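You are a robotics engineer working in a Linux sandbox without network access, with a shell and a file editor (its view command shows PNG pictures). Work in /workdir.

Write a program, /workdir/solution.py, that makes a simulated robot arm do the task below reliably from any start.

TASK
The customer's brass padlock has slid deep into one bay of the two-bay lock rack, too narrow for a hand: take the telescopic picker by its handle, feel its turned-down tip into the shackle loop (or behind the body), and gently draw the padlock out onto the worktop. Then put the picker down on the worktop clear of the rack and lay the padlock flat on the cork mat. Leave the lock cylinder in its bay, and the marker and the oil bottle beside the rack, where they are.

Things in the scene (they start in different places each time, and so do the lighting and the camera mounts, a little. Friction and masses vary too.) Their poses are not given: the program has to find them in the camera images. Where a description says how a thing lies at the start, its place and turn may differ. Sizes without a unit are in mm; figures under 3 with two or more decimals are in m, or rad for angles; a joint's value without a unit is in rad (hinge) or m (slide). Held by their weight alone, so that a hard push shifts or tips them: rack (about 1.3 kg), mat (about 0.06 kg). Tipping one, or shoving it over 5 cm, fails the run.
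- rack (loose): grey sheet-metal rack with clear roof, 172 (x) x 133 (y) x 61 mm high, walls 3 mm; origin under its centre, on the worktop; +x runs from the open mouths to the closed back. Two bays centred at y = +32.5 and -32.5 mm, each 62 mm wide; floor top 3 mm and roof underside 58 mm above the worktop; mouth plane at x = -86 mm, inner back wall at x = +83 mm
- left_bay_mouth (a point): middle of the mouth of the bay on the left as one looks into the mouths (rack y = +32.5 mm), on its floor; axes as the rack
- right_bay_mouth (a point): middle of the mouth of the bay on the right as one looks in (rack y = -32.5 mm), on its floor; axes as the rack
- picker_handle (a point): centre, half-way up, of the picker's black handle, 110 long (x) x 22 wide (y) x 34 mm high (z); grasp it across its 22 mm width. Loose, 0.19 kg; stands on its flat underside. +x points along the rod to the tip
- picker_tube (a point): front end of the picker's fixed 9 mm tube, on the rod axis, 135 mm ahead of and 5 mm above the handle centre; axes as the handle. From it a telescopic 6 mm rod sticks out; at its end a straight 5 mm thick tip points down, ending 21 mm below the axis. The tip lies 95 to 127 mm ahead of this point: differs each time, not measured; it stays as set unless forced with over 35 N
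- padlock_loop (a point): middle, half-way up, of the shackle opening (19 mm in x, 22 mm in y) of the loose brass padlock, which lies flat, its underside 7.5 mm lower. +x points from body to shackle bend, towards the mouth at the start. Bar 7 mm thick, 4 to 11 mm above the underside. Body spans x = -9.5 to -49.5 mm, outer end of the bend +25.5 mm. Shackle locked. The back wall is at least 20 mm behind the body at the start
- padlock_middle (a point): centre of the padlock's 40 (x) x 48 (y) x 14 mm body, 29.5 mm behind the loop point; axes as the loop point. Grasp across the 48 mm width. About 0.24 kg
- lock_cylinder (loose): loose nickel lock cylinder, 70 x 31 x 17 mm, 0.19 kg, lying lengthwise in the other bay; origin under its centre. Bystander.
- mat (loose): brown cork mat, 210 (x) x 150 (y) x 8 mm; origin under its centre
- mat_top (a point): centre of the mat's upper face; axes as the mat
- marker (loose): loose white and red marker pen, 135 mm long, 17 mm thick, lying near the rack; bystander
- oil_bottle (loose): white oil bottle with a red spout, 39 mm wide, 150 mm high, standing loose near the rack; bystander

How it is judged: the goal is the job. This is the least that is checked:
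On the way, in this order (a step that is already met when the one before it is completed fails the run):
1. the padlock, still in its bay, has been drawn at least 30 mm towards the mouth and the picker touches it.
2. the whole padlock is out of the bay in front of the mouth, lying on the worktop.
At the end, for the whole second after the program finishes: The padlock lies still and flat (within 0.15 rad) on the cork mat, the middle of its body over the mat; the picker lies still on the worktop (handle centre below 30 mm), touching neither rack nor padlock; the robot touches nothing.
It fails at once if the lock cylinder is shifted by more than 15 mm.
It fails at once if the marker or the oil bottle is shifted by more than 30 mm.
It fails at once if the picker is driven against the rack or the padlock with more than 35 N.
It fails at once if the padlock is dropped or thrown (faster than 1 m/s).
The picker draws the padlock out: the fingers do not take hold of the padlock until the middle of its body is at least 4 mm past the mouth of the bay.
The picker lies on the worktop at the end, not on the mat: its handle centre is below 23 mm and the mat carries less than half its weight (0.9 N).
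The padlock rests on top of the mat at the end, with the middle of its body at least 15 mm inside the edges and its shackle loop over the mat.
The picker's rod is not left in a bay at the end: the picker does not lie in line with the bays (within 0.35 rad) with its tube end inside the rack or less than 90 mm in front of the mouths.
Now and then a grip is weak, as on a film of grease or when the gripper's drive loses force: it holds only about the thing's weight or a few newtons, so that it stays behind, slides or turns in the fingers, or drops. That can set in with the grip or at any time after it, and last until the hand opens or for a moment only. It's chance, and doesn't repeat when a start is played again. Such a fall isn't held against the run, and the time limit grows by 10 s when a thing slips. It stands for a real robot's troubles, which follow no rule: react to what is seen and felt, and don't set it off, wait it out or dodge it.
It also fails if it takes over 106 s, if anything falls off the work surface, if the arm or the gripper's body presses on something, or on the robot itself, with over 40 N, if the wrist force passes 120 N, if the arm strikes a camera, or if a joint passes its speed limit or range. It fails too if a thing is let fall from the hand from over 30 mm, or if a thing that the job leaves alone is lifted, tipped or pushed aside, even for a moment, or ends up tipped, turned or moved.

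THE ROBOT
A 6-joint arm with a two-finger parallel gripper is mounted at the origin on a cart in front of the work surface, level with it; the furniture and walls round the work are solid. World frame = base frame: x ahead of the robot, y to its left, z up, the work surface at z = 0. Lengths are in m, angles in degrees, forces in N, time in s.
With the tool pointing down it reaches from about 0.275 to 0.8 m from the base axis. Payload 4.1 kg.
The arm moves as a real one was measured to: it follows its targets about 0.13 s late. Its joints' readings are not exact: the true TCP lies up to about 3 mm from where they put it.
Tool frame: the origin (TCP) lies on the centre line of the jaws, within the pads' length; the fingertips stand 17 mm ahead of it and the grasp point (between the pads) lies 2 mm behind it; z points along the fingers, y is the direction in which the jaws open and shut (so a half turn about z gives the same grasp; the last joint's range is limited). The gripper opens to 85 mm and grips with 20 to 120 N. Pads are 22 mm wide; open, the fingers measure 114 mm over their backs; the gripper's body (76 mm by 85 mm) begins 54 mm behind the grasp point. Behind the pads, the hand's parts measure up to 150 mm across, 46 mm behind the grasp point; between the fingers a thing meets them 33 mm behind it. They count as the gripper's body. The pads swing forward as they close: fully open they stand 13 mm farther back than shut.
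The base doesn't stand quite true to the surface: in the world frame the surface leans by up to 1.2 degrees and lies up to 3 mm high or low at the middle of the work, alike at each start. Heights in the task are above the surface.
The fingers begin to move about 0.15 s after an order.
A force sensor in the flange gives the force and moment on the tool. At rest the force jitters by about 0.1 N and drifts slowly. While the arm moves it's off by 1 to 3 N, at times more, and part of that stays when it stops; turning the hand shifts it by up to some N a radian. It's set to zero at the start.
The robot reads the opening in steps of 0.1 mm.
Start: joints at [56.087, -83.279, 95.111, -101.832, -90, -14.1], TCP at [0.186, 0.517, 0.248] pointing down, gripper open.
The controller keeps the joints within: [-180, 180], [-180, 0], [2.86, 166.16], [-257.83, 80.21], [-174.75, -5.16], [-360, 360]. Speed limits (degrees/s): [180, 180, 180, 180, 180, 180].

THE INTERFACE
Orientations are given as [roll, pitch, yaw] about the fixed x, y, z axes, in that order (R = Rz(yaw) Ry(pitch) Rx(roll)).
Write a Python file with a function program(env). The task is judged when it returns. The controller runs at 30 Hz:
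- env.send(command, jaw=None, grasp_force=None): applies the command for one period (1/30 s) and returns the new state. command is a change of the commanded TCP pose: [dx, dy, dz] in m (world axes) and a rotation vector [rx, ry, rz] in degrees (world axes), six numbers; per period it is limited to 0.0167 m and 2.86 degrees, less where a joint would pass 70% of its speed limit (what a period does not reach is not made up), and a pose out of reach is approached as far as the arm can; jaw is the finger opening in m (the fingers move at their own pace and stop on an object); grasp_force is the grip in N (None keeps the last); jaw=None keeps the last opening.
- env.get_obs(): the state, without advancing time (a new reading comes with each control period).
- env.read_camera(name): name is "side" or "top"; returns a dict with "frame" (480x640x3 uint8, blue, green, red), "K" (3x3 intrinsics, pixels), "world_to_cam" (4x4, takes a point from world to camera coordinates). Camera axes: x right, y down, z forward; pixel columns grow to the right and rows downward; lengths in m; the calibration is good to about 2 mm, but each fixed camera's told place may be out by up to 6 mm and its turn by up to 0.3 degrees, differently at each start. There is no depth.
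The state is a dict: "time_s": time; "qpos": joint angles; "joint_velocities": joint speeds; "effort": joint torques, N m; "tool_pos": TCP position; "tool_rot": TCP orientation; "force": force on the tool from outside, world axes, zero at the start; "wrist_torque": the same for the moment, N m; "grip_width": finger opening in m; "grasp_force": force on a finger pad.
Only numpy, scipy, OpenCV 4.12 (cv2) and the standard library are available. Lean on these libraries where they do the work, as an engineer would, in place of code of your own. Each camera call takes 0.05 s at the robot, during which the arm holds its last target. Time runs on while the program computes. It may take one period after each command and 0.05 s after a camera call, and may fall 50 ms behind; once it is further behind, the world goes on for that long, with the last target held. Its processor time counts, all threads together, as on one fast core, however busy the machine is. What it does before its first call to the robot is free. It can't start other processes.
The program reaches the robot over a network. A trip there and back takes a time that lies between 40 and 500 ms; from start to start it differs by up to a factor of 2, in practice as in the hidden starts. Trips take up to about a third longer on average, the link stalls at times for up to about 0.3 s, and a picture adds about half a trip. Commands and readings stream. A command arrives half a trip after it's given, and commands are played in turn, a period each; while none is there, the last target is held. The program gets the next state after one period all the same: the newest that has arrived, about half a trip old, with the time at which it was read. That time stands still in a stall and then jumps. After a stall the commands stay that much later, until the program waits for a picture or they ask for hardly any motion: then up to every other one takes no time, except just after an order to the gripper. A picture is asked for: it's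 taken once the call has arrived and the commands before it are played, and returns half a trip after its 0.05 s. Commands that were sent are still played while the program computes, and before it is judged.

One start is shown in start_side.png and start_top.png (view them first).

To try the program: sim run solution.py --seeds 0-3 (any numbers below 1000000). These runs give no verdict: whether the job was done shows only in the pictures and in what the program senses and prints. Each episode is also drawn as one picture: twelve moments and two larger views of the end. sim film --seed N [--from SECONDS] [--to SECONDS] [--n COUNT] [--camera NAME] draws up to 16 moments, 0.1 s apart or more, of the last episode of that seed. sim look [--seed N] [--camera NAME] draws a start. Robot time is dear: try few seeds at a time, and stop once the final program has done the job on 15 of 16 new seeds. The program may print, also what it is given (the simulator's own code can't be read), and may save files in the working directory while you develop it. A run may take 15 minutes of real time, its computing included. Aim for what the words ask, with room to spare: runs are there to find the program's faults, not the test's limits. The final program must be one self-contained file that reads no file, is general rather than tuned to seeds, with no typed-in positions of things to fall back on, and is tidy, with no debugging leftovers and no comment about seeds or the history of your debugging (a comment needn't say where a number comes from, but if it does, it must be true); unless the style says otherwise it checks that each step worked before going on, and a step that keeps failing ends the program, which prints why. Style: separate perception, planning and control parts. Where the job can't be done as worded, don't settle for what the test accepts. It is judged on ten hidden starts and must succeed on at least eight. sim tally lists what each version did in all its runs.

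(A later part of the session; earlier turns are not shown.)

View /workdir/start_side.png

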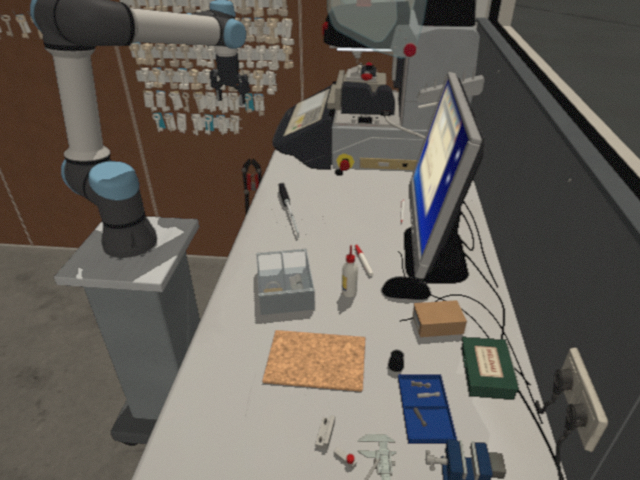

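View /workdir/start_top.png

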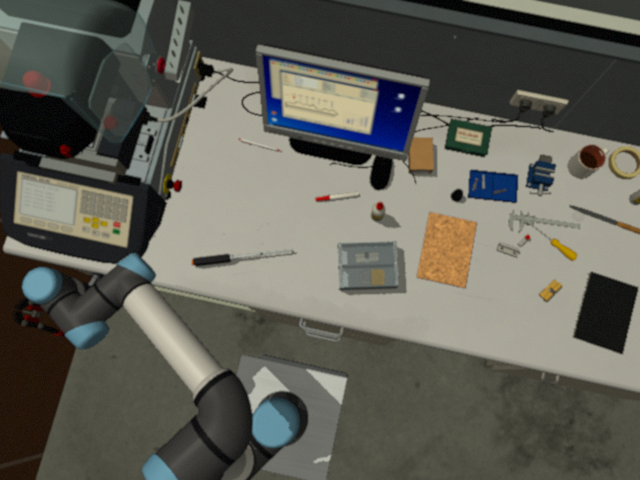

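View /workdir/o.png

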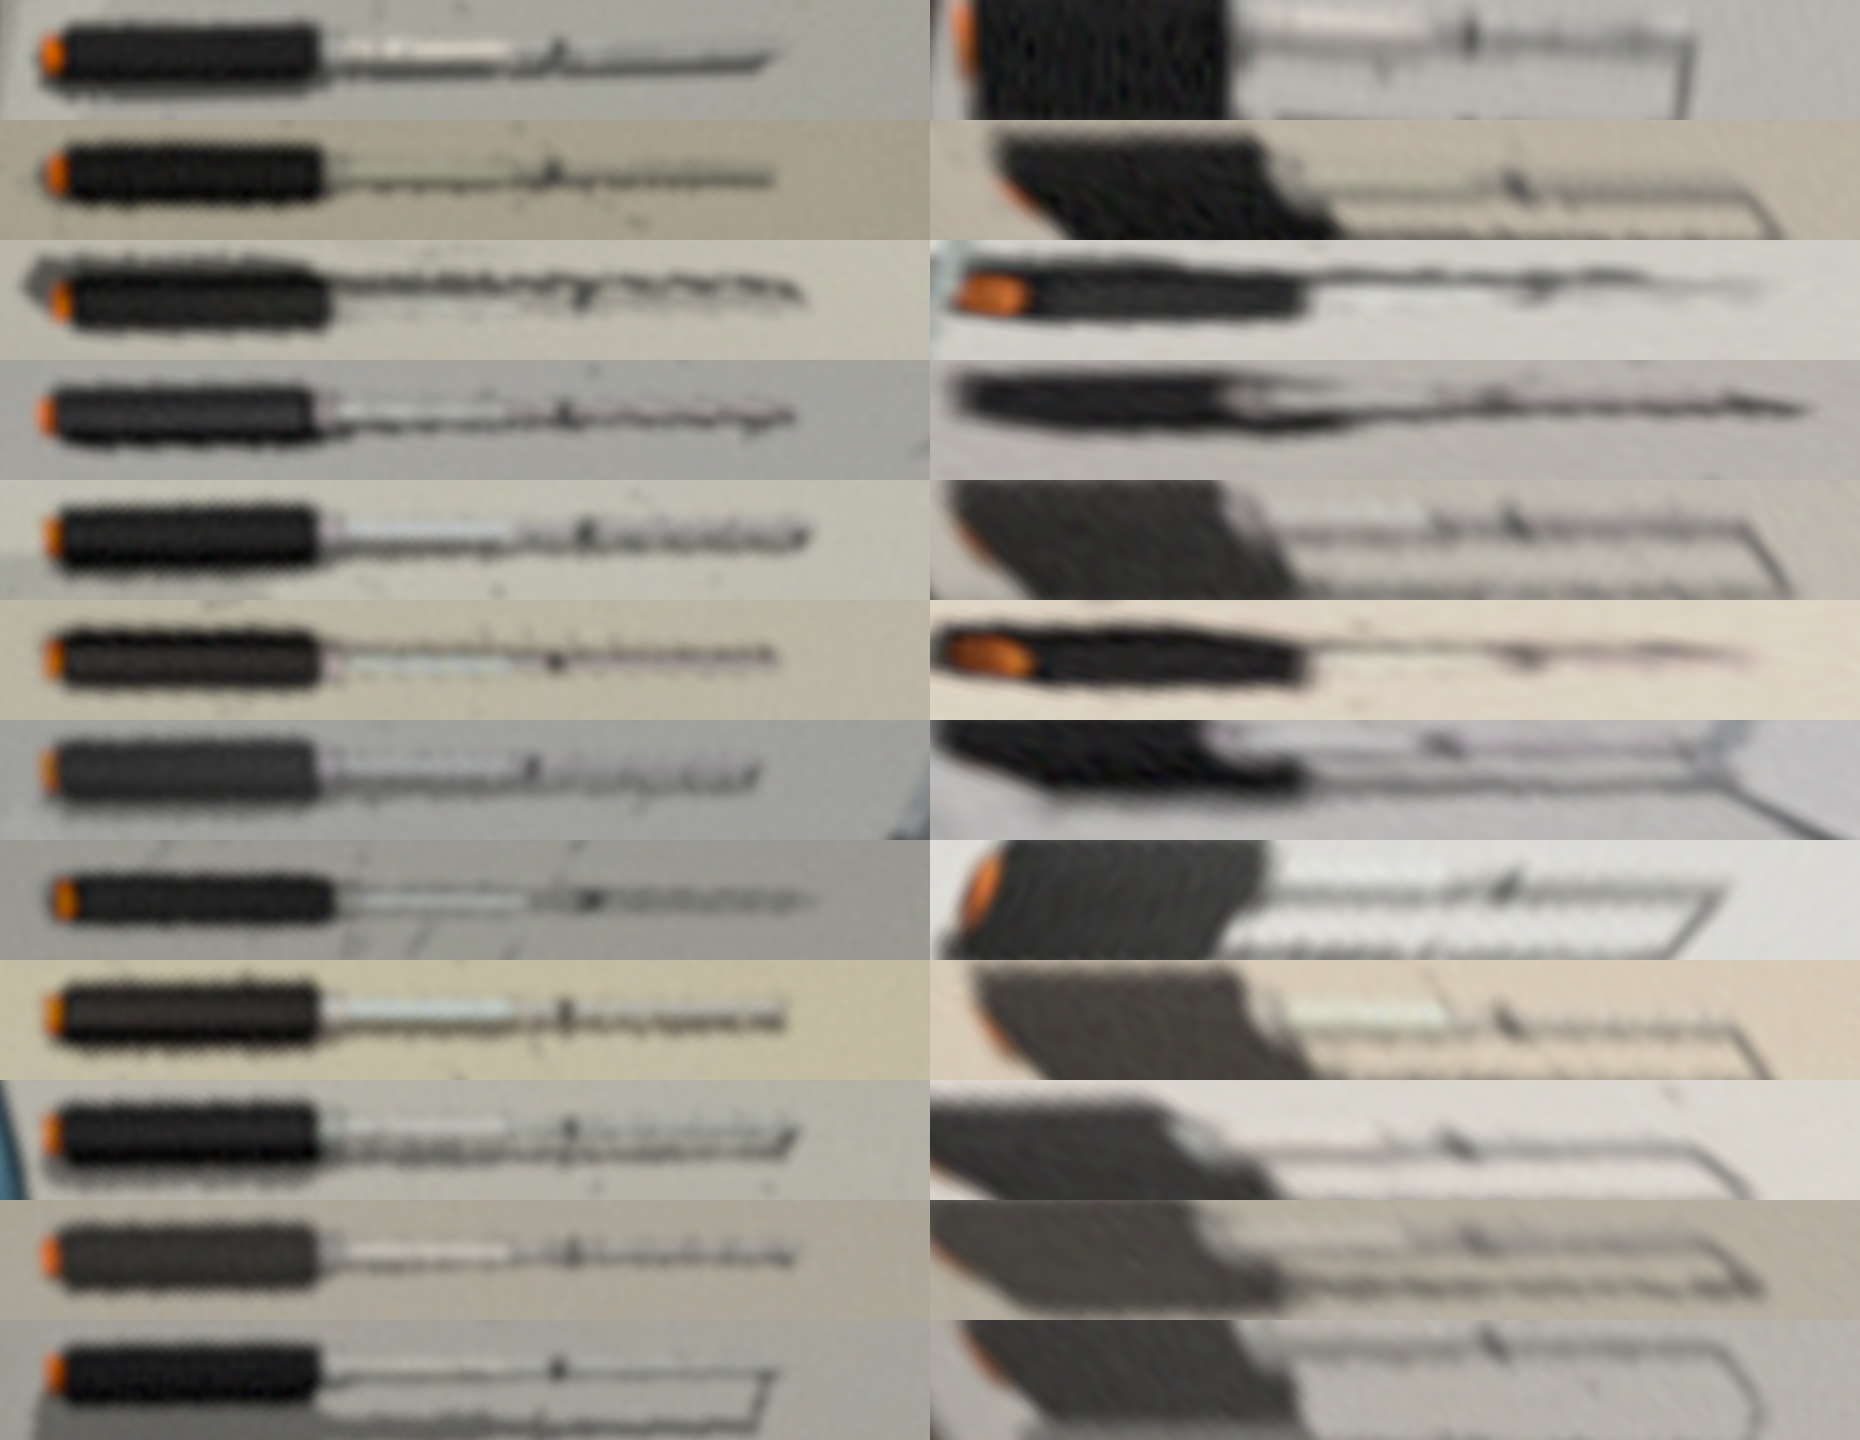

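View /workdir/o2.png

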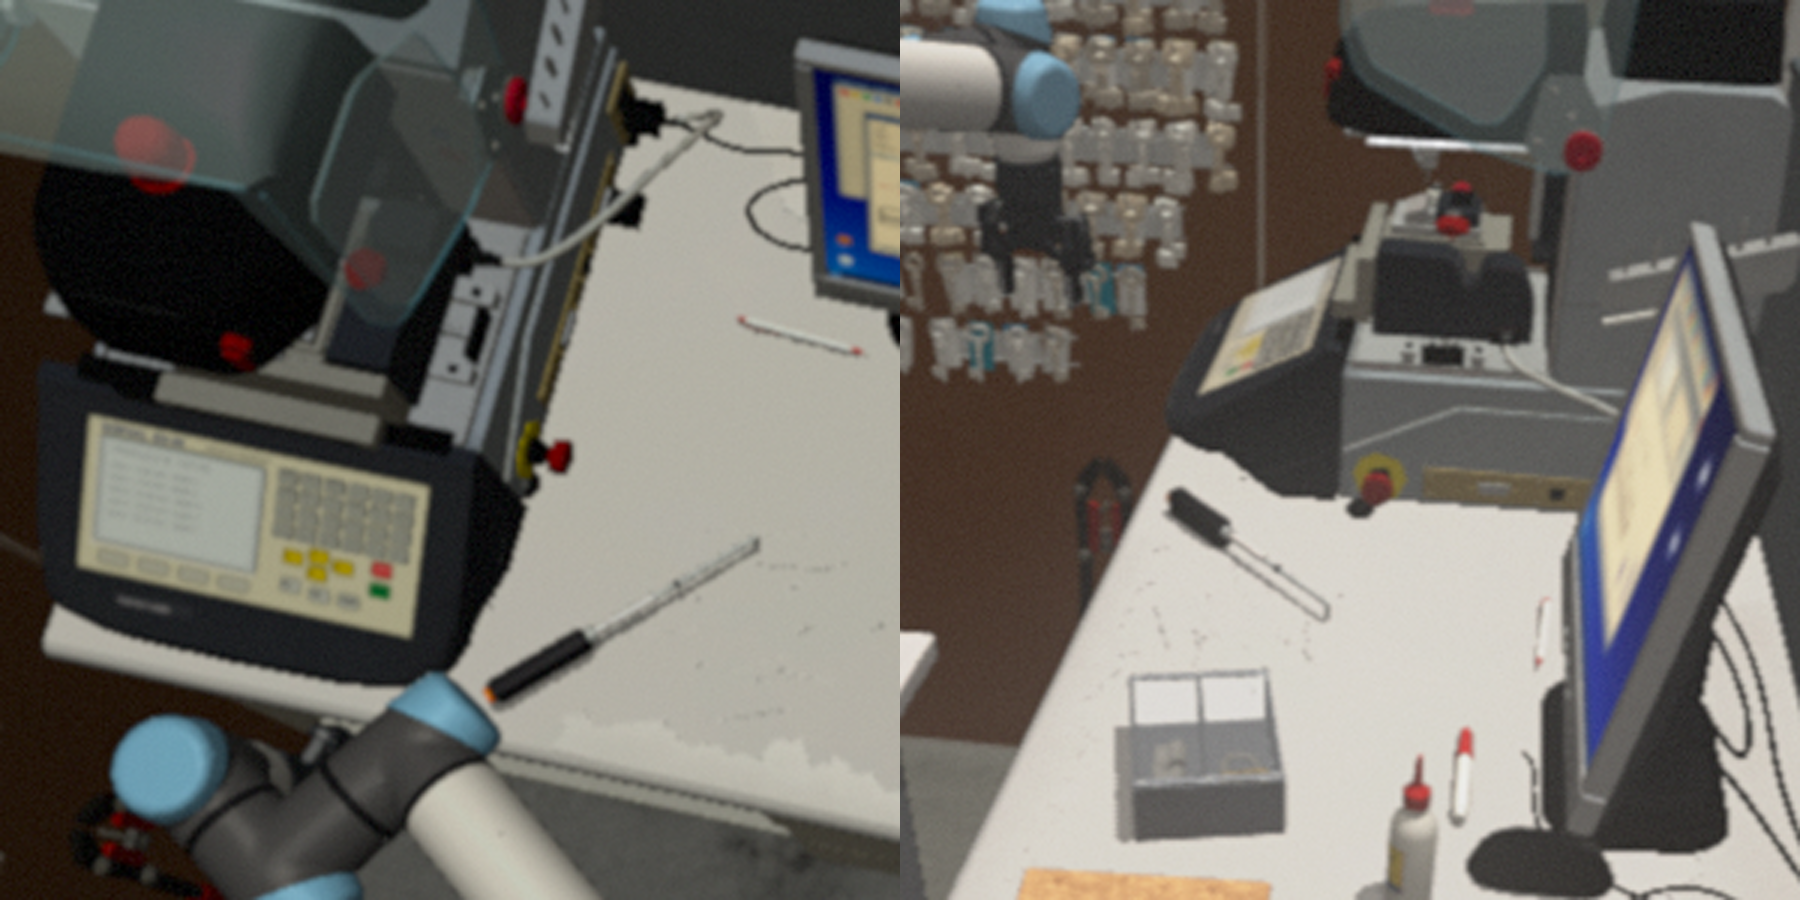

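```bash
cd /workdir; cat > probe.py <<'E'
import numpy as np, pickle
from scipy.spatial.transform import Rotation as R
def program(env):
    o=env.get_obs(); log=[]; pics=[]; touches=[]
    S=dict(p=o['tool_pos'].copy(), r=R.from_euler('xyz',o['tool_rot'],degrees=True), o=o)
    def step(p,r,**k):
        S['o']=env.send(np.r_[p-S['p'],(r*S['r'].inv()).as_rotvec(degrees=True)],**k);S['p']=p;S['r']=r
        log.append((S['o'],p))
    def move(p,yaw=None,v=.3,**k):
        p=np.array(p,float);p0,r0=S['p'],S['r']; r=r0 if yaw is None else R.from_euler('xyz',[180,0,yaw],degrees=True)
        w=(r*r0.inv()).as_rotvec(); T=max(1.6*np.linalg.norm(p-p0)/v,np.linalg.norm(w)*1.6,.4); n=int(T*30)
        for i in range(1,n+1):
            s=.5-.5*np.cos(np.pi*i/n); step(p0+s*(p-p0),R.from_rotvec(w*s)*r0,**k)
    def wait(n,**k):
        for i in range(n): step(S['p'],S['r'],**k)
    def settle():
        for i in range(45):
            wait(1)
            if np.linalg.norm(S['o']['tool_pos']-S['p'])<.0003: break
    def pic():
        pics.append((S['o'],env.read_camera('top'),env.read_camera('side')))
    def probe(jaw):
        wait(8); f0=np.mean([l[0]['force'] for l in log[-6:]],0); i0=len(log)
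        while S['o']['force'][2]-f0[2]<4 and S['p'][2]>-.01: step(S['p']-[0,0,.004/30],S['r'])
        z=S['o']['tool_pos'].copy(); wait(15)
        print('touch',jaw,z.round(4),'cmd',S['p'].round(4),'now',S['o']['tool_pos'].round(4),'F',(S['o']['force']-f0).round(1),'t',S['o']['time_s'])
        touches.append((i0,len(log),jaw))
    pic()
    move([.3,.36,.2],jaw=0); settle(); pic()
    for x,y,jaw in[(.45,.41,0),(.66,.36,0),(.37,.1,0),(.37,.1,.048),(.37,-.22,0),(.45,-.22,0)]:
        if np.hypot(x-S['p'][0],y-S['p'][1])>.01: move([x,y,.12],90)
        move([x,y,.03],jaw=jaw); settle(); pic(); probe(jaw); move([x,y,.12])
    settle();pic()
    pickle.dump((log,pics,touches),open('data/p%d.pkl'%(abs(pics[0][1]['world_to_cam'][0,0])*1e6),'wb'))
E
sim run probe.py --seeds 0-1;sim run probe.py --seeds 8; ls pics data
```

```text
seed 0: ran (48.81 s)
  peaks (forces smoothed over 0.04 s; joint_speed as a share of its limit): {'wrist_N': 95.24, 'joint_speed': 0.33}
  printed:
    touch 0 [0.45   0.41   0.0198] cmd [0.45   0.41   0.0187] now [0.4501 0.4101 0.0197] F [-8.8 -6.4 20.5] t 8.4083
    touch 0 [0.66  0.36  0.017] cmd [0.66   0.36   0.0157] now [0.6601 0.36   0.0168] F [-7.4 -3.6 13.7] t 15.85
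    touch 0 [0.37   0.1    0.0188] cmd [0.37   0.1    0.0169] now [0.3704 0.1    0.0184] F [-38.   -0.2  80.6] t 23.95
    touch 0.048 [0.37   0.1    0.0164] cmd [0.37   0.1    0.0143] now [0.3704 0.1    0.0158] F [-33.1   1.2  85.8] t 30.8333
    touch 0 [ 0.37   -0.22    0.0171] cmd [ 0.37  -0.22   0.016] now [ 0.3701 -0.2201  0.0169] F [-13.4  14.   39.5] t 38.9417
    touch 0 [ 0.45   -0.22    0.0161] cmd [ 0.45   -0.22    0.0145] now [ 0.4502 -0.2201  0.0158] F [-16.8  12.2  40.9] t 45.925
seed 1: ran (46.3 s)
  peaks (forces smoothed over 0.04 s; joint_speed as a share of its limit): {'wrist_N': 66.95, 'joint_speed': 0.33}
  printed:
    touch 0 [0.45   0.41   0.0198] cmd [0.45   0.41   0.0188] now [0.4501 0.4101 0.0197] F [-7.9 -6.4 18.2] t 7.9333
    touch 0 [0.66   0.36   0.0169] cmd [0.66   0.36   0.0157] now [0.6601 0.36   0.0168] F [-7.9 -3.1 12.5] t 15.175
    touch 0 [0.37   0.1    0.0188] cmd [0.37   0.1    0.0179] now [0.3702 0.1    0.0186] F [-20.    0.3  41.5] t 22.85
    touch 0.048 [0.37   0.1    0.0164] cmd [0.37   0.1    0.0149] now [0.3703 0.1    0.016 ] F [-23.6   0.5  60.9] t 29.1583
    touch 0 [ 0.37   -0.22    0.0171] cmd [ 0.37   -0.22    0.0161] now [ 0.3701 -0.2201  0.0169] F [-12.6  12.3  35.2] t 36.8917
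    touch 0 [ 0.45   -0.22    0.0161] cmd [ 0.45   -0.22    0.0148] now [ 0.4501 -0.2201  0.0159] F [-14.9  10.6  33.6] t 43.6417
seed 0 drawn, picture: /workdir/pics/film_16_0.png
seed 1 drawn, picture: /workdir/pics/film_16_1.png
2 run
seed 8: ran (49.51 s)
  peaks (forces smoothed over 0.04 s; joint_speed as a share of its limit): {'wrist_N': 64.51, 'joint_speed': 0.33}
  printed:
    touch 0 [0.45   0.41   0.0198] cmd [0.45   0.41   0.0185] now [0.4501 0.4101 0.0196] F [-9.6 -8.  21.8] t 8.875
    touch 0 [0.66   0.36   0.0169] cmd [0.66   0.36   0.0153] now [0.6602 0.36   0.0167] F [-10.   -3.7  16.9] t 16.6167
    touch 0 [0.3701 0.1    0.0188] cmd [0.37   0.1    0.0175] now [0.3703 0.1    0.0185] F [-27.5   0.2  59. ] t 24.7667
    touch 0.048 [0.37   0.1    0.0165] cmd [0.37   0.1    0.0152] now [0.3703 0.1    0.0161] F [-20.8  -0.2  51.3] t 31.3583
    touch 0 [ 0.37   -0.22    0.0171] cmd [ 0.37   -0.22    0.0159] now [ 0.3701 -0.2201  0.0169] F [-16.3  15.4  45.5] t 39.3917
    touch 0 [ 0.45   -0.22    0.0162] cmd [ 0.45   -0.22    0.0149] now [ 0.4501 -0.2201  0.0159] F [-12.3   9.6  32. ] t 46.525
seed 8 drawn, picture: /workdir/pics/film_17_8.png
1 run
data:
p122634.pkl
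p160382.pkl
p82232.pkl
s0.pkl
s1.pkl
s10.pkl
s11.pkl
s2.pkl
s3.pkl
s4.pkl
s5.pkl
s6.pkl
s7.pkl
s8.pkl
s9.pkl

pics:
film_16_0.png
film_16_1.png
film_17_8.png
look_1.png
look_2.png
look_3.png
look_4.png
look_5.png
```

```bash
cd /workdir; cat > v4.py <<'E'
import pickle,cv2,numpy as np
log,pics,t=pickle.load(open('data/p160382.pkl','rb'))
A=np.array([[.45,.41,2.9],[.66,.36,.05],[.37,.1,1.85],[.37,-.22,.15],[.45,-.22,-.8]])
M=np.c_[np.ones(5),A[:,:2]];c=np.linalg.lstsq(M,A[:,2],rcond=None)[0];print(c,M@c-A[:,2])
rows=[]
for f in('160382','122634','82232'):
  log,pics,t=pickle.load(open(f'data/p{f}.pkl','rb'));r=[[],[]]
  for o,top,side in pics:
    for k,c in enumerate((top,side)):
        P=np.r_[o['tool_pos']+[0,0,.3],1];u=c['K']@c['world_to_cam'][:3]@P;u=u[:2]/u[2]
        r[k].append(cv2.resize(cv2.getRectSubPix(c['frame'],(70,70),tuple(u)),None,fx=3,fy=3,interpolation=2))
  rows+=[np.hstack(r[0]),np.hstack(r[1])]
cv2.imwrite('o.png',np.vstack(rows))
log,pics,t=pickle.load(open('data/p160382.pkl','rb'))
cv2.imwrite('o2.png',np.vstack([np.hstack([pics[i][k]['frame'] for i in (2,3,5)]) for k in (1,2)]))
for o,p in log[::12][:60]: print(round(o['time_s'],2),(o['tool_pos']).round(4),p.round(4),o['force'].round(1),o['wrist_torque'].round(2),round(o['grip_width'],4),round(o['grasp_force'],1))
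E
python3 v4.py
```

View /workdir/o.png

View /workdir/o2.png

```text
[  5.70114517 -11.66896279   5.77415947] [-0.0824827   0.02832714  0.11104488 -0.03668615 -0.02020317]
0.51 [0.1864 0.5174 0.2483] [0.1867 0.517  0.2482] [-0.   0.  -0.2] [-0.  0.  0.] 0.0854 0.0
0.9 [0.1935 0.5076 0.2453] [0.2267 0.4616 0.2312] [-1.2  0.8 -0.4] [ 0.09  0.06 -0.01] 0.0675 0.0
1.29 [0.2438 0.4386 0.2241] [0.2871 0.3779 0.2055] [-2.2 -0.6 -0.2] [-0.01  0.04  0.01] 0.0071 0.0
1.71 [0.2958 0.366  0.2018] [0.3  0.36 0.2 ] [ 0.5 -0.1 -0.5] [-0.1  -0.05  0.01] 0.0 0.0
2.64 [0.3  0.36 0.2 ] [0.3115 0.3638 0.1939] [-0.2  1.2 -1.1] [ 0.02  0.   -0.01] 0.0 0.0
3.02 [0.3331 0.3712 0.1829] [0.3998 0.3933 0.1468] [-0.9 -1.4  2.3] [ 0.04 -0.    0.01] 0.0 0.0
3.44 [0.4254 0.4019 0.1333] [0.45   0.41   0.1189] [-2.   0.4  1.1] [ 0.04 -0.01  0.  ] 0.0 0.0
3.83 [0.4504 0.4103 0.0964] [0.45   0.41   0.0311] [-1.5 -0.4  2.3] [0.   0.08 0.  ] 0.0 0.0
4.24 [0.4499 0.4099 0.0304] [0.45 0.41 0.03] [-2.  -0.1  0.5] [0.01 0.05 0.01] 0.0 0.0
5.18 [0.45 0.41 0.03] [0.45   0.41   0.0296] [-1.9  0.3 -0.6] [0.01 0.07 0.01] 0.0 0.0
5.59 [0.45   0.41   0.0291] [0.45  0.41  0.028] [-2.9  0.1 -0.3] [-0.    0.08  0.01] 0.0 0.0
5.99 [0.45   0.41   0.0275] [0.45   0.41   0.0264] [-1.9  0.7 -0.2] [0.01 0.07 0.  ] 0.0 0.0
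6.39 [0.45   0.41   0.0259] [0.45   0.41   0.0248] [-1.8  0.  -0. ] [0.02 0.06 0.01] 0.0 0.0
6.79 [0.45   0.41   0.0243] [0.45   0.41   0.0232] [-2.5  0.6 -0. ] [0.02 0.09 0.  ] 0.0 0.0
7.19 [0.45   0.41   0.0227] [0.45   0.41   0.0216] [-2.3  0.8  0.5] [ 0.03  0.09 -0.01] 0.0 0.0
7.59 [0.45   0.41   0.0211] [0.45 0.41 0.02] [-1.7  0.5 -0.2] [ 0.02  0.05 -0.01] 0.0 0.0
7.99 [0.4501 0.41   0.0198] [0.45   0.41   0.0187] [-5.7 -2.6  9.1] [-0.74  1.17  0.02] 0.0 4.6
8.38 [0.4501 0.4101 0.0197] [0.45   0.41   0.0187] [-10.9  -5.9  19.9] [-1.8   2.61  0.02] 0.0 9.9
8.79 [0.4497 0.4098 0.0287] [0.45   0.41   0.0975] [-1.3  0.3 -2.5] [-0.    0.09  0.  ] 0.0 0.0
9.19 [0.4505 0.4103 0.1157] [0.4712 0.405  0.12  ] [-2.4 -1.5  1. ] [-0.02  0.11  0.02] 0.0 0.0
9.59 [0.4988 0.3987 0.1202] [0.5743 0.3804 0.12  ] [ 0.6 -0.3  0.9] [ 0.02 -0.07  0.01] 0.0 0.0
9.98 [0.595  0.3758 0.1202] [0.656 0.361 0.12 ] [-4.1  1.7 -1.6] [-0.    0.03  0.  ] 0.0 0.0
10.37 [0.6577 0.3604 0.1197] [0.66   0.36   0.0555] [-2.5 -0.5  0.2] [-0.03  0.01  0.  ] 0.0 0.0
10.79 [0.6598 0.3599 0.0394] [0.66 0.36 0.03] [-4.3 -1.8 -1.4] [-0.    0.09 -0.  ] 0.0 0.0
11.73 [0.66 0.36 0.03] [0.66 0.36 0.03] [-2.2  0.2 -0.8] [0.01 0.08 0.01] 0.0 0.0
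12.13 [0.66   0.36   0.0297] [0.66   0.36   0.0287] [-2.4  0.1 -0.8] [0.01 0.08 0.  ] 0.0 0.0
12.53 [0.66   0.36   0.0282] [0.66   0.36   0.0271] [-2.1  1.1  0.2] [0.01 0.07 0.  ] 0.0 0.0
12.93 [0.66   0.36   0.0266] [0.66   0.36   0.0255] [-2.2  0.4  0.2] [0.01 0.07 0.01] 0.0 0.0
13.33 [0.66  0.36  0.025] [0.66   0.36   0.0239] [-2.9 -0.1  0.1] [-0.    0.1   0.01] 0.0 0.0
13.73 [0.66   0.36   0.0234] [0.66   0.36   0.0223] [-2.1  0.1  0.3] [-0.01  0.07  0.  ] 0.0 0.0
14.13 [0.66   0.36   0.0218] [0.66   0.36   0.0207] [-2.6  0.7  0.1] [ 0.02  0.09 -0.01] 0.0 0.0
14.53 [0.66   0.36   0.0202] [0.66   0.36   0.0191] [-2.1  0.1  0.7] [-0.    0.1   0.01] 0.0 0.0
14.93 [0.66   0.36   0.0186] [0.66   0.36   0.0175] [-2.1 -0.  -0.3] [-0.01  0.06  0.01] 0.0 0.0
15.33 [0.66  0.36  0.017] [0.66   0.36   0.0159] [-3.  -0.2  2.5] [-0.07  0.27  0.01] 0.0 1.3
15.73 [0.6601 0.36   0.0168] [0.66   0.36   0.0157] [-9.7 -3.6 12.9] [-0.91  2.14  0.03] 0.0 6.4
16.12 [0.66   0.36   0.0172] [0.66   0.36   0.0679] [-1.9  0.2 -1.2] [0.03 0.05 0.01] 0.0 0.0
16.53 [0.6605 0.3602 0.1012] [0.657  0.3573 0.12  ] [-3.   1.5  1.7] [ 0.02  0.07 -0.01] 0.0 0.0
16.93 [0.6508 0.3518 0.1199] [0.6149 0.3196 0.12  ] [-0.8 -0.2 -0.9] [0.03 0.01 0.01] 0.0 0.0
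17.33 [0.599  0.305  0.1201] [0.537  0.2497 0.12  ] [-1.4  0.8 -1.3] [0.04 0.02 0.  ] 0.0 0.0
17.73 [0.517  0.2312 0.1204] [0.4511 0.1727 0.12  ] [-3.5  1.1 -0.5] [ 0.02  0.09 -0.  ] 0.0 0.0
18.13 [0.4342 0.157  0.1204] [0.3882 0.1163 0.12  ] [-3.9  0.2 -0.8] [-0.01  0.07 -0.01] 0.0 0.0
18.51 [0.3825 0.111  0.1202] [0.37   0.1    0.1155] [-2.9  0.2 -0.4] [-0.04  0.11  0.01] 0.0 0.0
18.92 [0.3708 0.1    0.0981] [0.37 0.1  0.03] [-1.5  1.   1.8] [0.01 0.1  0.01] 0.0 0.0
19.33 [0.3699 0.1    0.0306] [0.37 0.1  0.03] [-3.4 -0.1 -1.1] [-0.01  0.1   0.01] 0.0 0.0
20.25 [0.37 0.1  0.03] [0.37   0.1    0.0297] [-2.4  0.3 -0.1] [0.01 0.08 0.01] 0.0 0.0
20.66 [0.37   0.1    0.0293] [0.37   0.1    0.0281] [-1.8  0.3 -0.6] [0.   0.05 0.01] 0.0 0.0
21.07 [0.37   0.1    0.0276] [0.37   0.1    0.0265] [-2.4  0.2  0.3] [-0.    0.08  0.  ] 0.0 0.0
21.46 [0.37   0.1    0.0261] [0.37   0.1    0.0249] [-2.5  1.3 -0. ] [ 0.04  0.09 -0.  ] 0.0 0.0
21.85 [0.37   0.1    0.0245] [0.37   0.1    0.0233] [-1.6  0.7  0.5] [ 0.03  0.07 -0.  ] 0.0 0.0
22.15 [0.37   0.1    0.0233] [0.37   0.1    0.0217] [-2.7  0.7 -0.1] [ 0.02  0.08 -0.  ] 0.0 0.0
22.67 [0.37   0.1    0.0219] [0.37   0.1    0.0201] [-2.6 -0.  -0. ] [ 0.    0.07 -0.  ] 0.0 0.0
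23.07 [0.37   0.1    0.0203] [0.37   0.1    0.0185] [-2.7 -0.3  0.6] [-0.    0.08  0.  ] 0.0 0.0
23.46 [0.37   0.1    0.0188] [0.37   0.1    0.0169] [-6.4  0.5 10.5] [0.07 1.22 0.02] 0.0 5.0
23.87 [0.3704 0.1    0.0184] [0.37   0.1    0.0169] [-39.7   0.4  78.2] [ 0.1  10.28  0.  ] 0.0 38.8
24.06 [0.3704 0.1    0.0184] [0.37   0.1    0.0785] [-41.1  -0.1  80.7] [ 0.04 10.74  0.  ] 0.0 40.2
24.67 [0.3702 0.1    0.0528] [0.37   0.1    0.0945] [-4.   1.3 -1.5] [0.01 0.08 0.01] 0.0 0.0
25.06 [0.3707 0.1    0.1115] [0.37 0.1  0.03] [-1.8  0.2  1.8] [-0.    0.09 -0.  ] 0.0036 0.0
25.47 [0.3697 0.1    0.0322] [0.37 0.1  0.03] [-2.2  0.4 -0.7] [0.   0.09 0.01] 0.048 0.0
26.43 [0.37 0.1  0.03] [0.37 0.1  0.03] [-2.5 -0.2  0.5] [0.   0.1  0.01] 0.048 0.0
26.82 [0.37   0.1    0.0295] [0.37   0.1    0.0284] [-2.3 -0.4  0.8] [-0.01  0.09  0.01] 0.048 0.0
```

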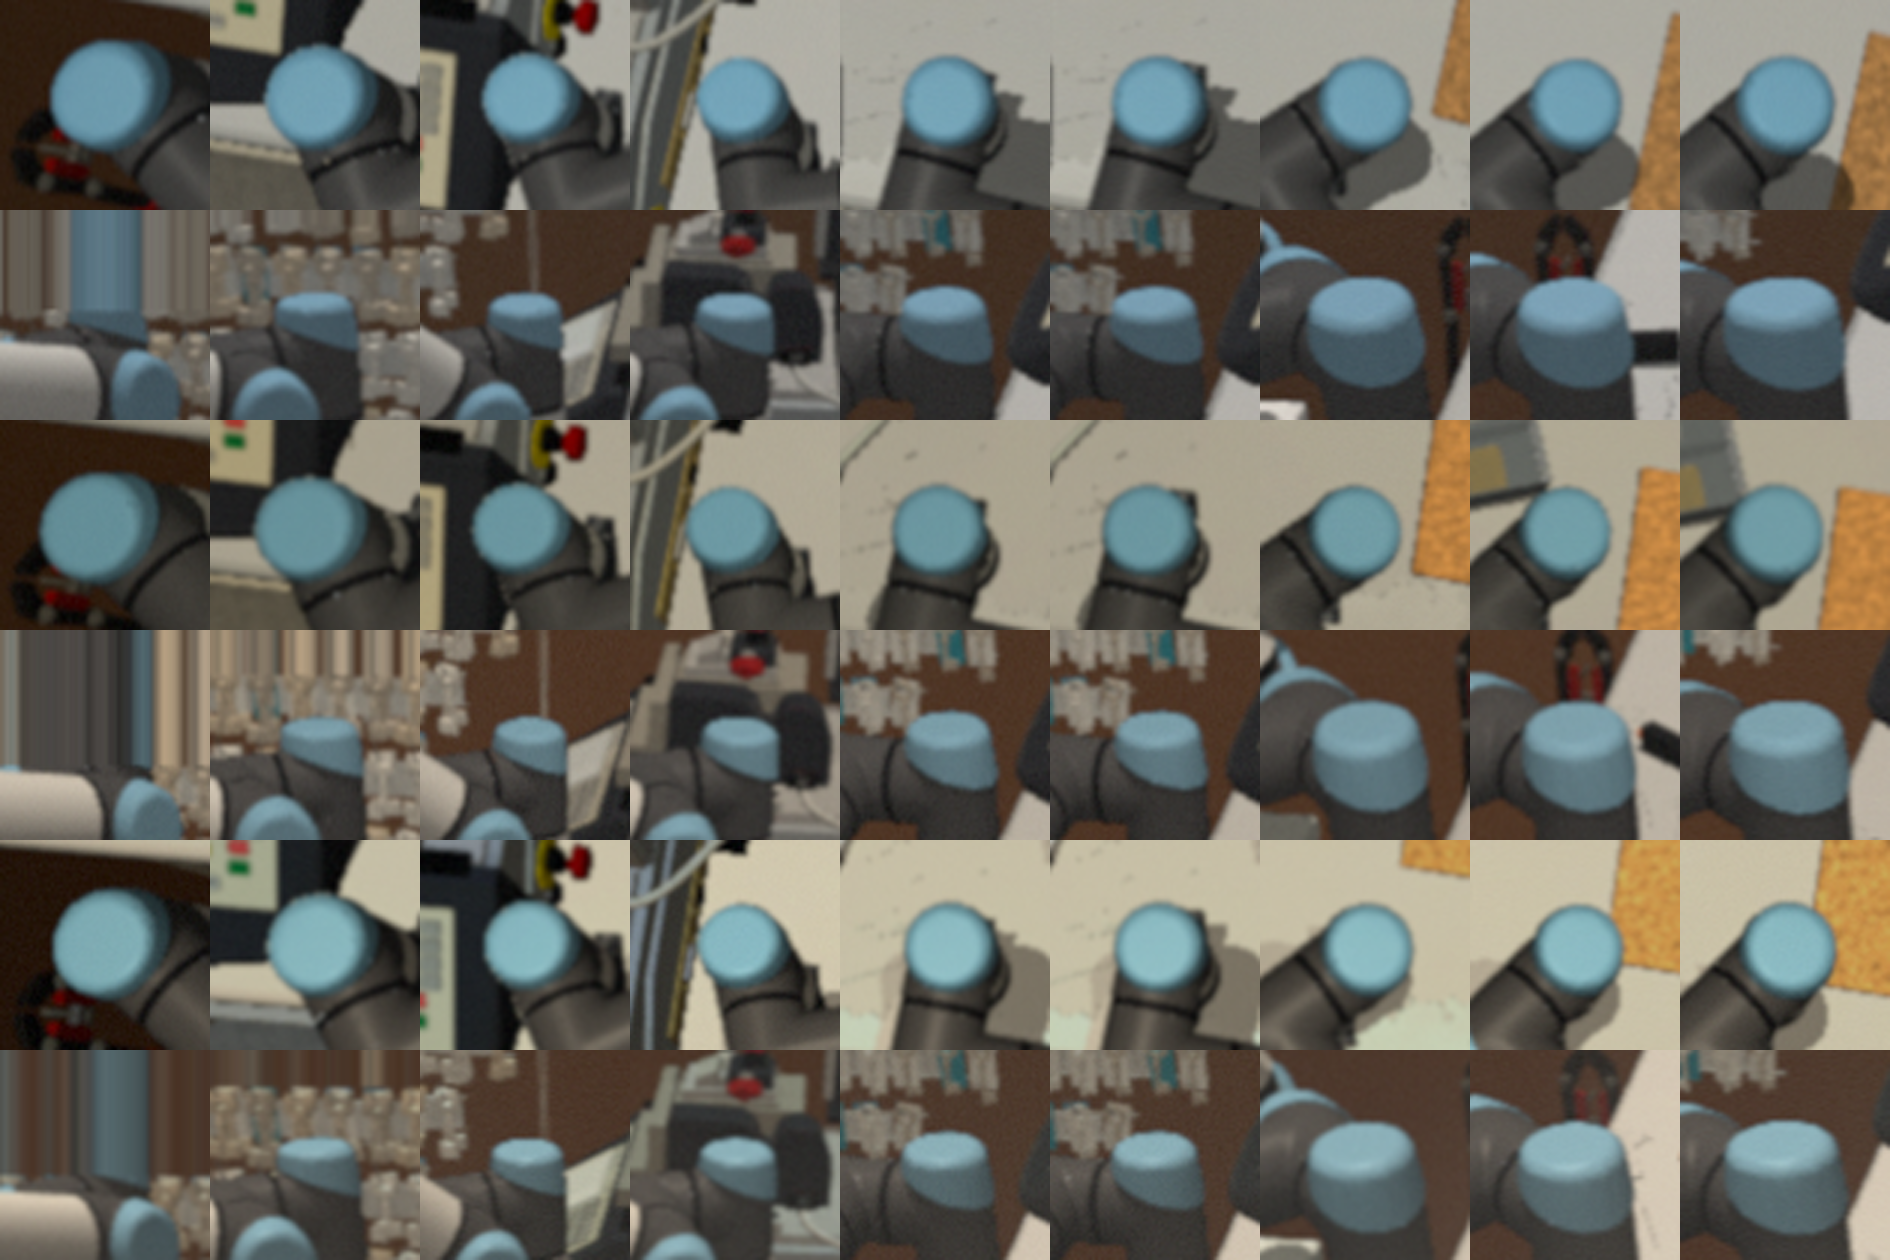

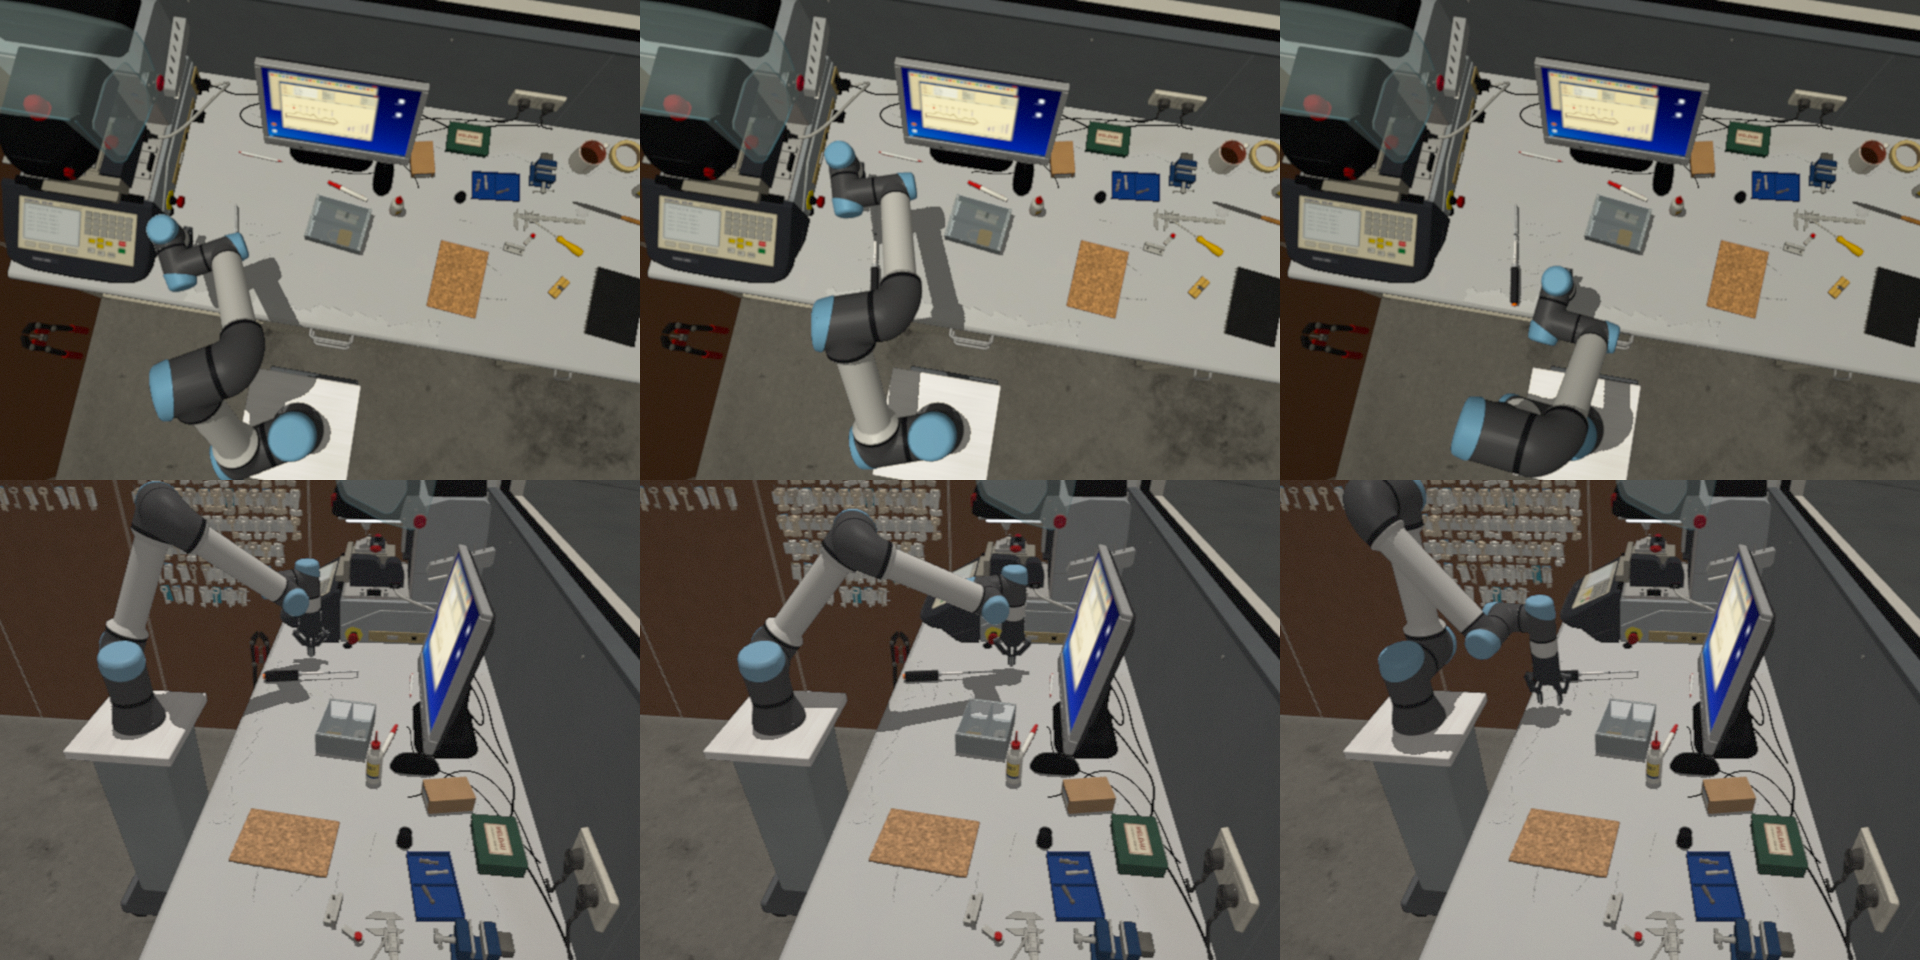

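```bash
cd /workdir; cat > v5.py <<'E'
import pickle,cv2,numpy as np
from scipy.optimize import least_squares
from scipy.spatial.transform import Rotation as R
from scipy import ndimage
def proj(c,P,d=np.zeros(6)):
    T=c['world_to_cam'];q=T[:3,:3]@P+T[:3,3]; q=R.from_rotvec(d[:3]).apply(q+d[3:]);u=c['K']@q;return u[:2]/u[2]
def cap(c,P,lvl):
    u=proj(c,P);s=4
    p=cv2.resize(cv2.getRectSubPix(c['frame'],(50,50),tuple(u),patchType=cv2.CV_32F),None,fx=s,fy=s,interpolation=2)
    b=cv2.GaussianBlur(p[...,0]-p[...,2],(0,0),2); top=np.median(b[80:120,80:120])
    lab,n=ndimage.label(b>lvl*top);m=ndimage.binary_fill_holes(lab==lab[100,100])
    cy,cx=ndimage.center_of_mass(m);return u+(np.array([cx,cy])-99.5)/s,np.sqrt(m.sum()/np.pi)/s
for lvl in(.5,.7,.82):
  D=[]
  for k,f in enumerate(('160382','122634','82232')):
    log,pics,t=pickle.load(open(f'data/p{f}.pkl','rb'))
    for o,top,side in pics:
        u,r=cap(top,o['tool_pos']+[0,0,.32],lvl);D.append((k,o,top,u))
  def res(x):
    r=[]
    for k,o,c,u in D:
        q=np.radians(o['qpos'][0]);e=np.array([np.cos(q),np.sin(q),0])
        r+=list((proj(c,o['tool_pos']+[0,0,x[0]]+e*x[1]+np.cross([0,0,1],e)*x[2],x[3+6*k:9+6*k])-u)/.15)
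    return np.r_[r,x[3:]/np.tile([.002]*3+[.003]*3,3)]
  s=least_squares(res,np.r_[.32,np.zeros(20)]);print(lvl,s.x[:3],np.sqrt(np.diag(np.linalg.inv(s.jac.T@s.jac)))[:3]);print((s.x[3:].reshape(3,6)*1000).round(1));print((s.fun[:54]*.15).round(2).reshape(3,-1))
print([ (o['qpos'].round(1)) for o,_,_ in pics])
E
python3 v5.py
```

```text
0.5 [ 0.30136515 -0.00071137 -0.0026414 ] [0.00206862 0.00040317 0.00033539]
[[-0.1  1.4  4.1 -2.2 -3.8 -0.8]
 [-1.3 -2.4  1.3 -4.3  1.8  4.7]
 [-1.1  1.1  2.2 -0.2 -0.5 -3.2]]
[[ 0.2  -0.15  0.08  0.17  0.09  0.12 -0.37 -0.18 -0.11 -0.03 -0.17  0.01
   0.08  0.14  0.04 -0.02  0.11 -0.03]
 [ 0.08 -0.09 -0.06  0.02  0.22  0.14 -0.35 -0.05 -0.05 -0.11 -0.1  -0.07
   0.13  0.11  0.05  0.06  0.08  0.01]
 [ 0.27 -0.19 -0.03  0.12  0.2   0.21 -0.38 -0.17 -0.18 -0.05 -0.23 -0.02
   0.09  0.17  0.08 -0.02  0.13 -0.04]]
0.7 [ 0.30594889 -0.00075282 -0.00216098] [0.0020651  0.00040205 0.00033488]
[[-0.4  1.3  4.7 -1.9 -4.1  0. ]
 [-1.4 -1.7  1.7 -5.   1.7  2.6]
 [-1.2  1.2  2.7  0.1 -0.2 -2. ]]
[[ 0.18 -0.07  0.03  0.11  0.06  0.08 -0.31 -0.17 -0.06 -0.02 -0.08  0.02
   0.04  0.13  0.03 -0.04  0.06 -0.02]
 [ 0.24 -0.12 -0.08  0.   -0.    0.11 -0.29 -0.09 -0.07 -0.01 -0.11  0.01
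   0.13  0.14  0.09  0.02  0.07 -0.04]
 [ 0.22 -0.11 -0.06  0.04  0.11  0.17 -0.3  -0.11 -0.11 -0.05 -0.12 -0.03
   0.1   0.12  0.05 -0.    0.06 -0.  ]]
0.82 [ 0.30783617 -0.00080029 -0.00152593] [0.00206359 0.00040156 0.00033473]
[[-0.5  1.4  5.3 -1.6 -4.2  0.1]
 [-1.4 -1.6  2.5 -4.6  1.7  2.4]
 [-1.   1.2  3.3  0.6  0.2 -1.9]]
[[ 0.14 -0.02  0.03  0.08  0.03  0.05 -0.28 -0.14 -0.01 -0.04 -0.02  0.
   0.04  0.13  0.02 -0.03  0.01 -0.01]
 [ 0.21 -0.09 -0.1  -0.02 -0.03  0.11 -0.24 -0.11 -0.    0.02 -0.02  0.04
   0.07  0.11  0.07  0.    0.03 -0.05]
 [ 0.19 -0.09 -0.08  0.03  0.07  0.13 -0.25 -0.07 -0.06 -0.02 -0.05 -0.04
   0.09  0.07  0.03  0.01  0.02 -0.01]]
[array([  56.1,  -83.3,   95.1, -101.8,  -90. ,  -14.1]), array([  33.6,  -92.7,  112.3, -109.5,  -90. ,  -36.6]), array([  29.6,  -62.7,  103. , -130.3,  -90. ,  -60.4]), array([  18.3,  -46.3,   74.3, -117.9,  -90. ,  -71.7]), array([  -5.3,  -88.9,  139.1, -140.2,  -90. ,  -95.3]), array([  -5.3,  -88.9,  139.1, -140.2,  -90. ,  -95.3]), array([ -48.9,  -82.7,  132.1, -139.4,  -90. , -138.9]), array([ -41.6,  -74.4,  121.2, -136.8,  -90. , -131.6]), array([ -41.6,  -83.1,  115.3, -122.2,  -90. , -131.6])]
```

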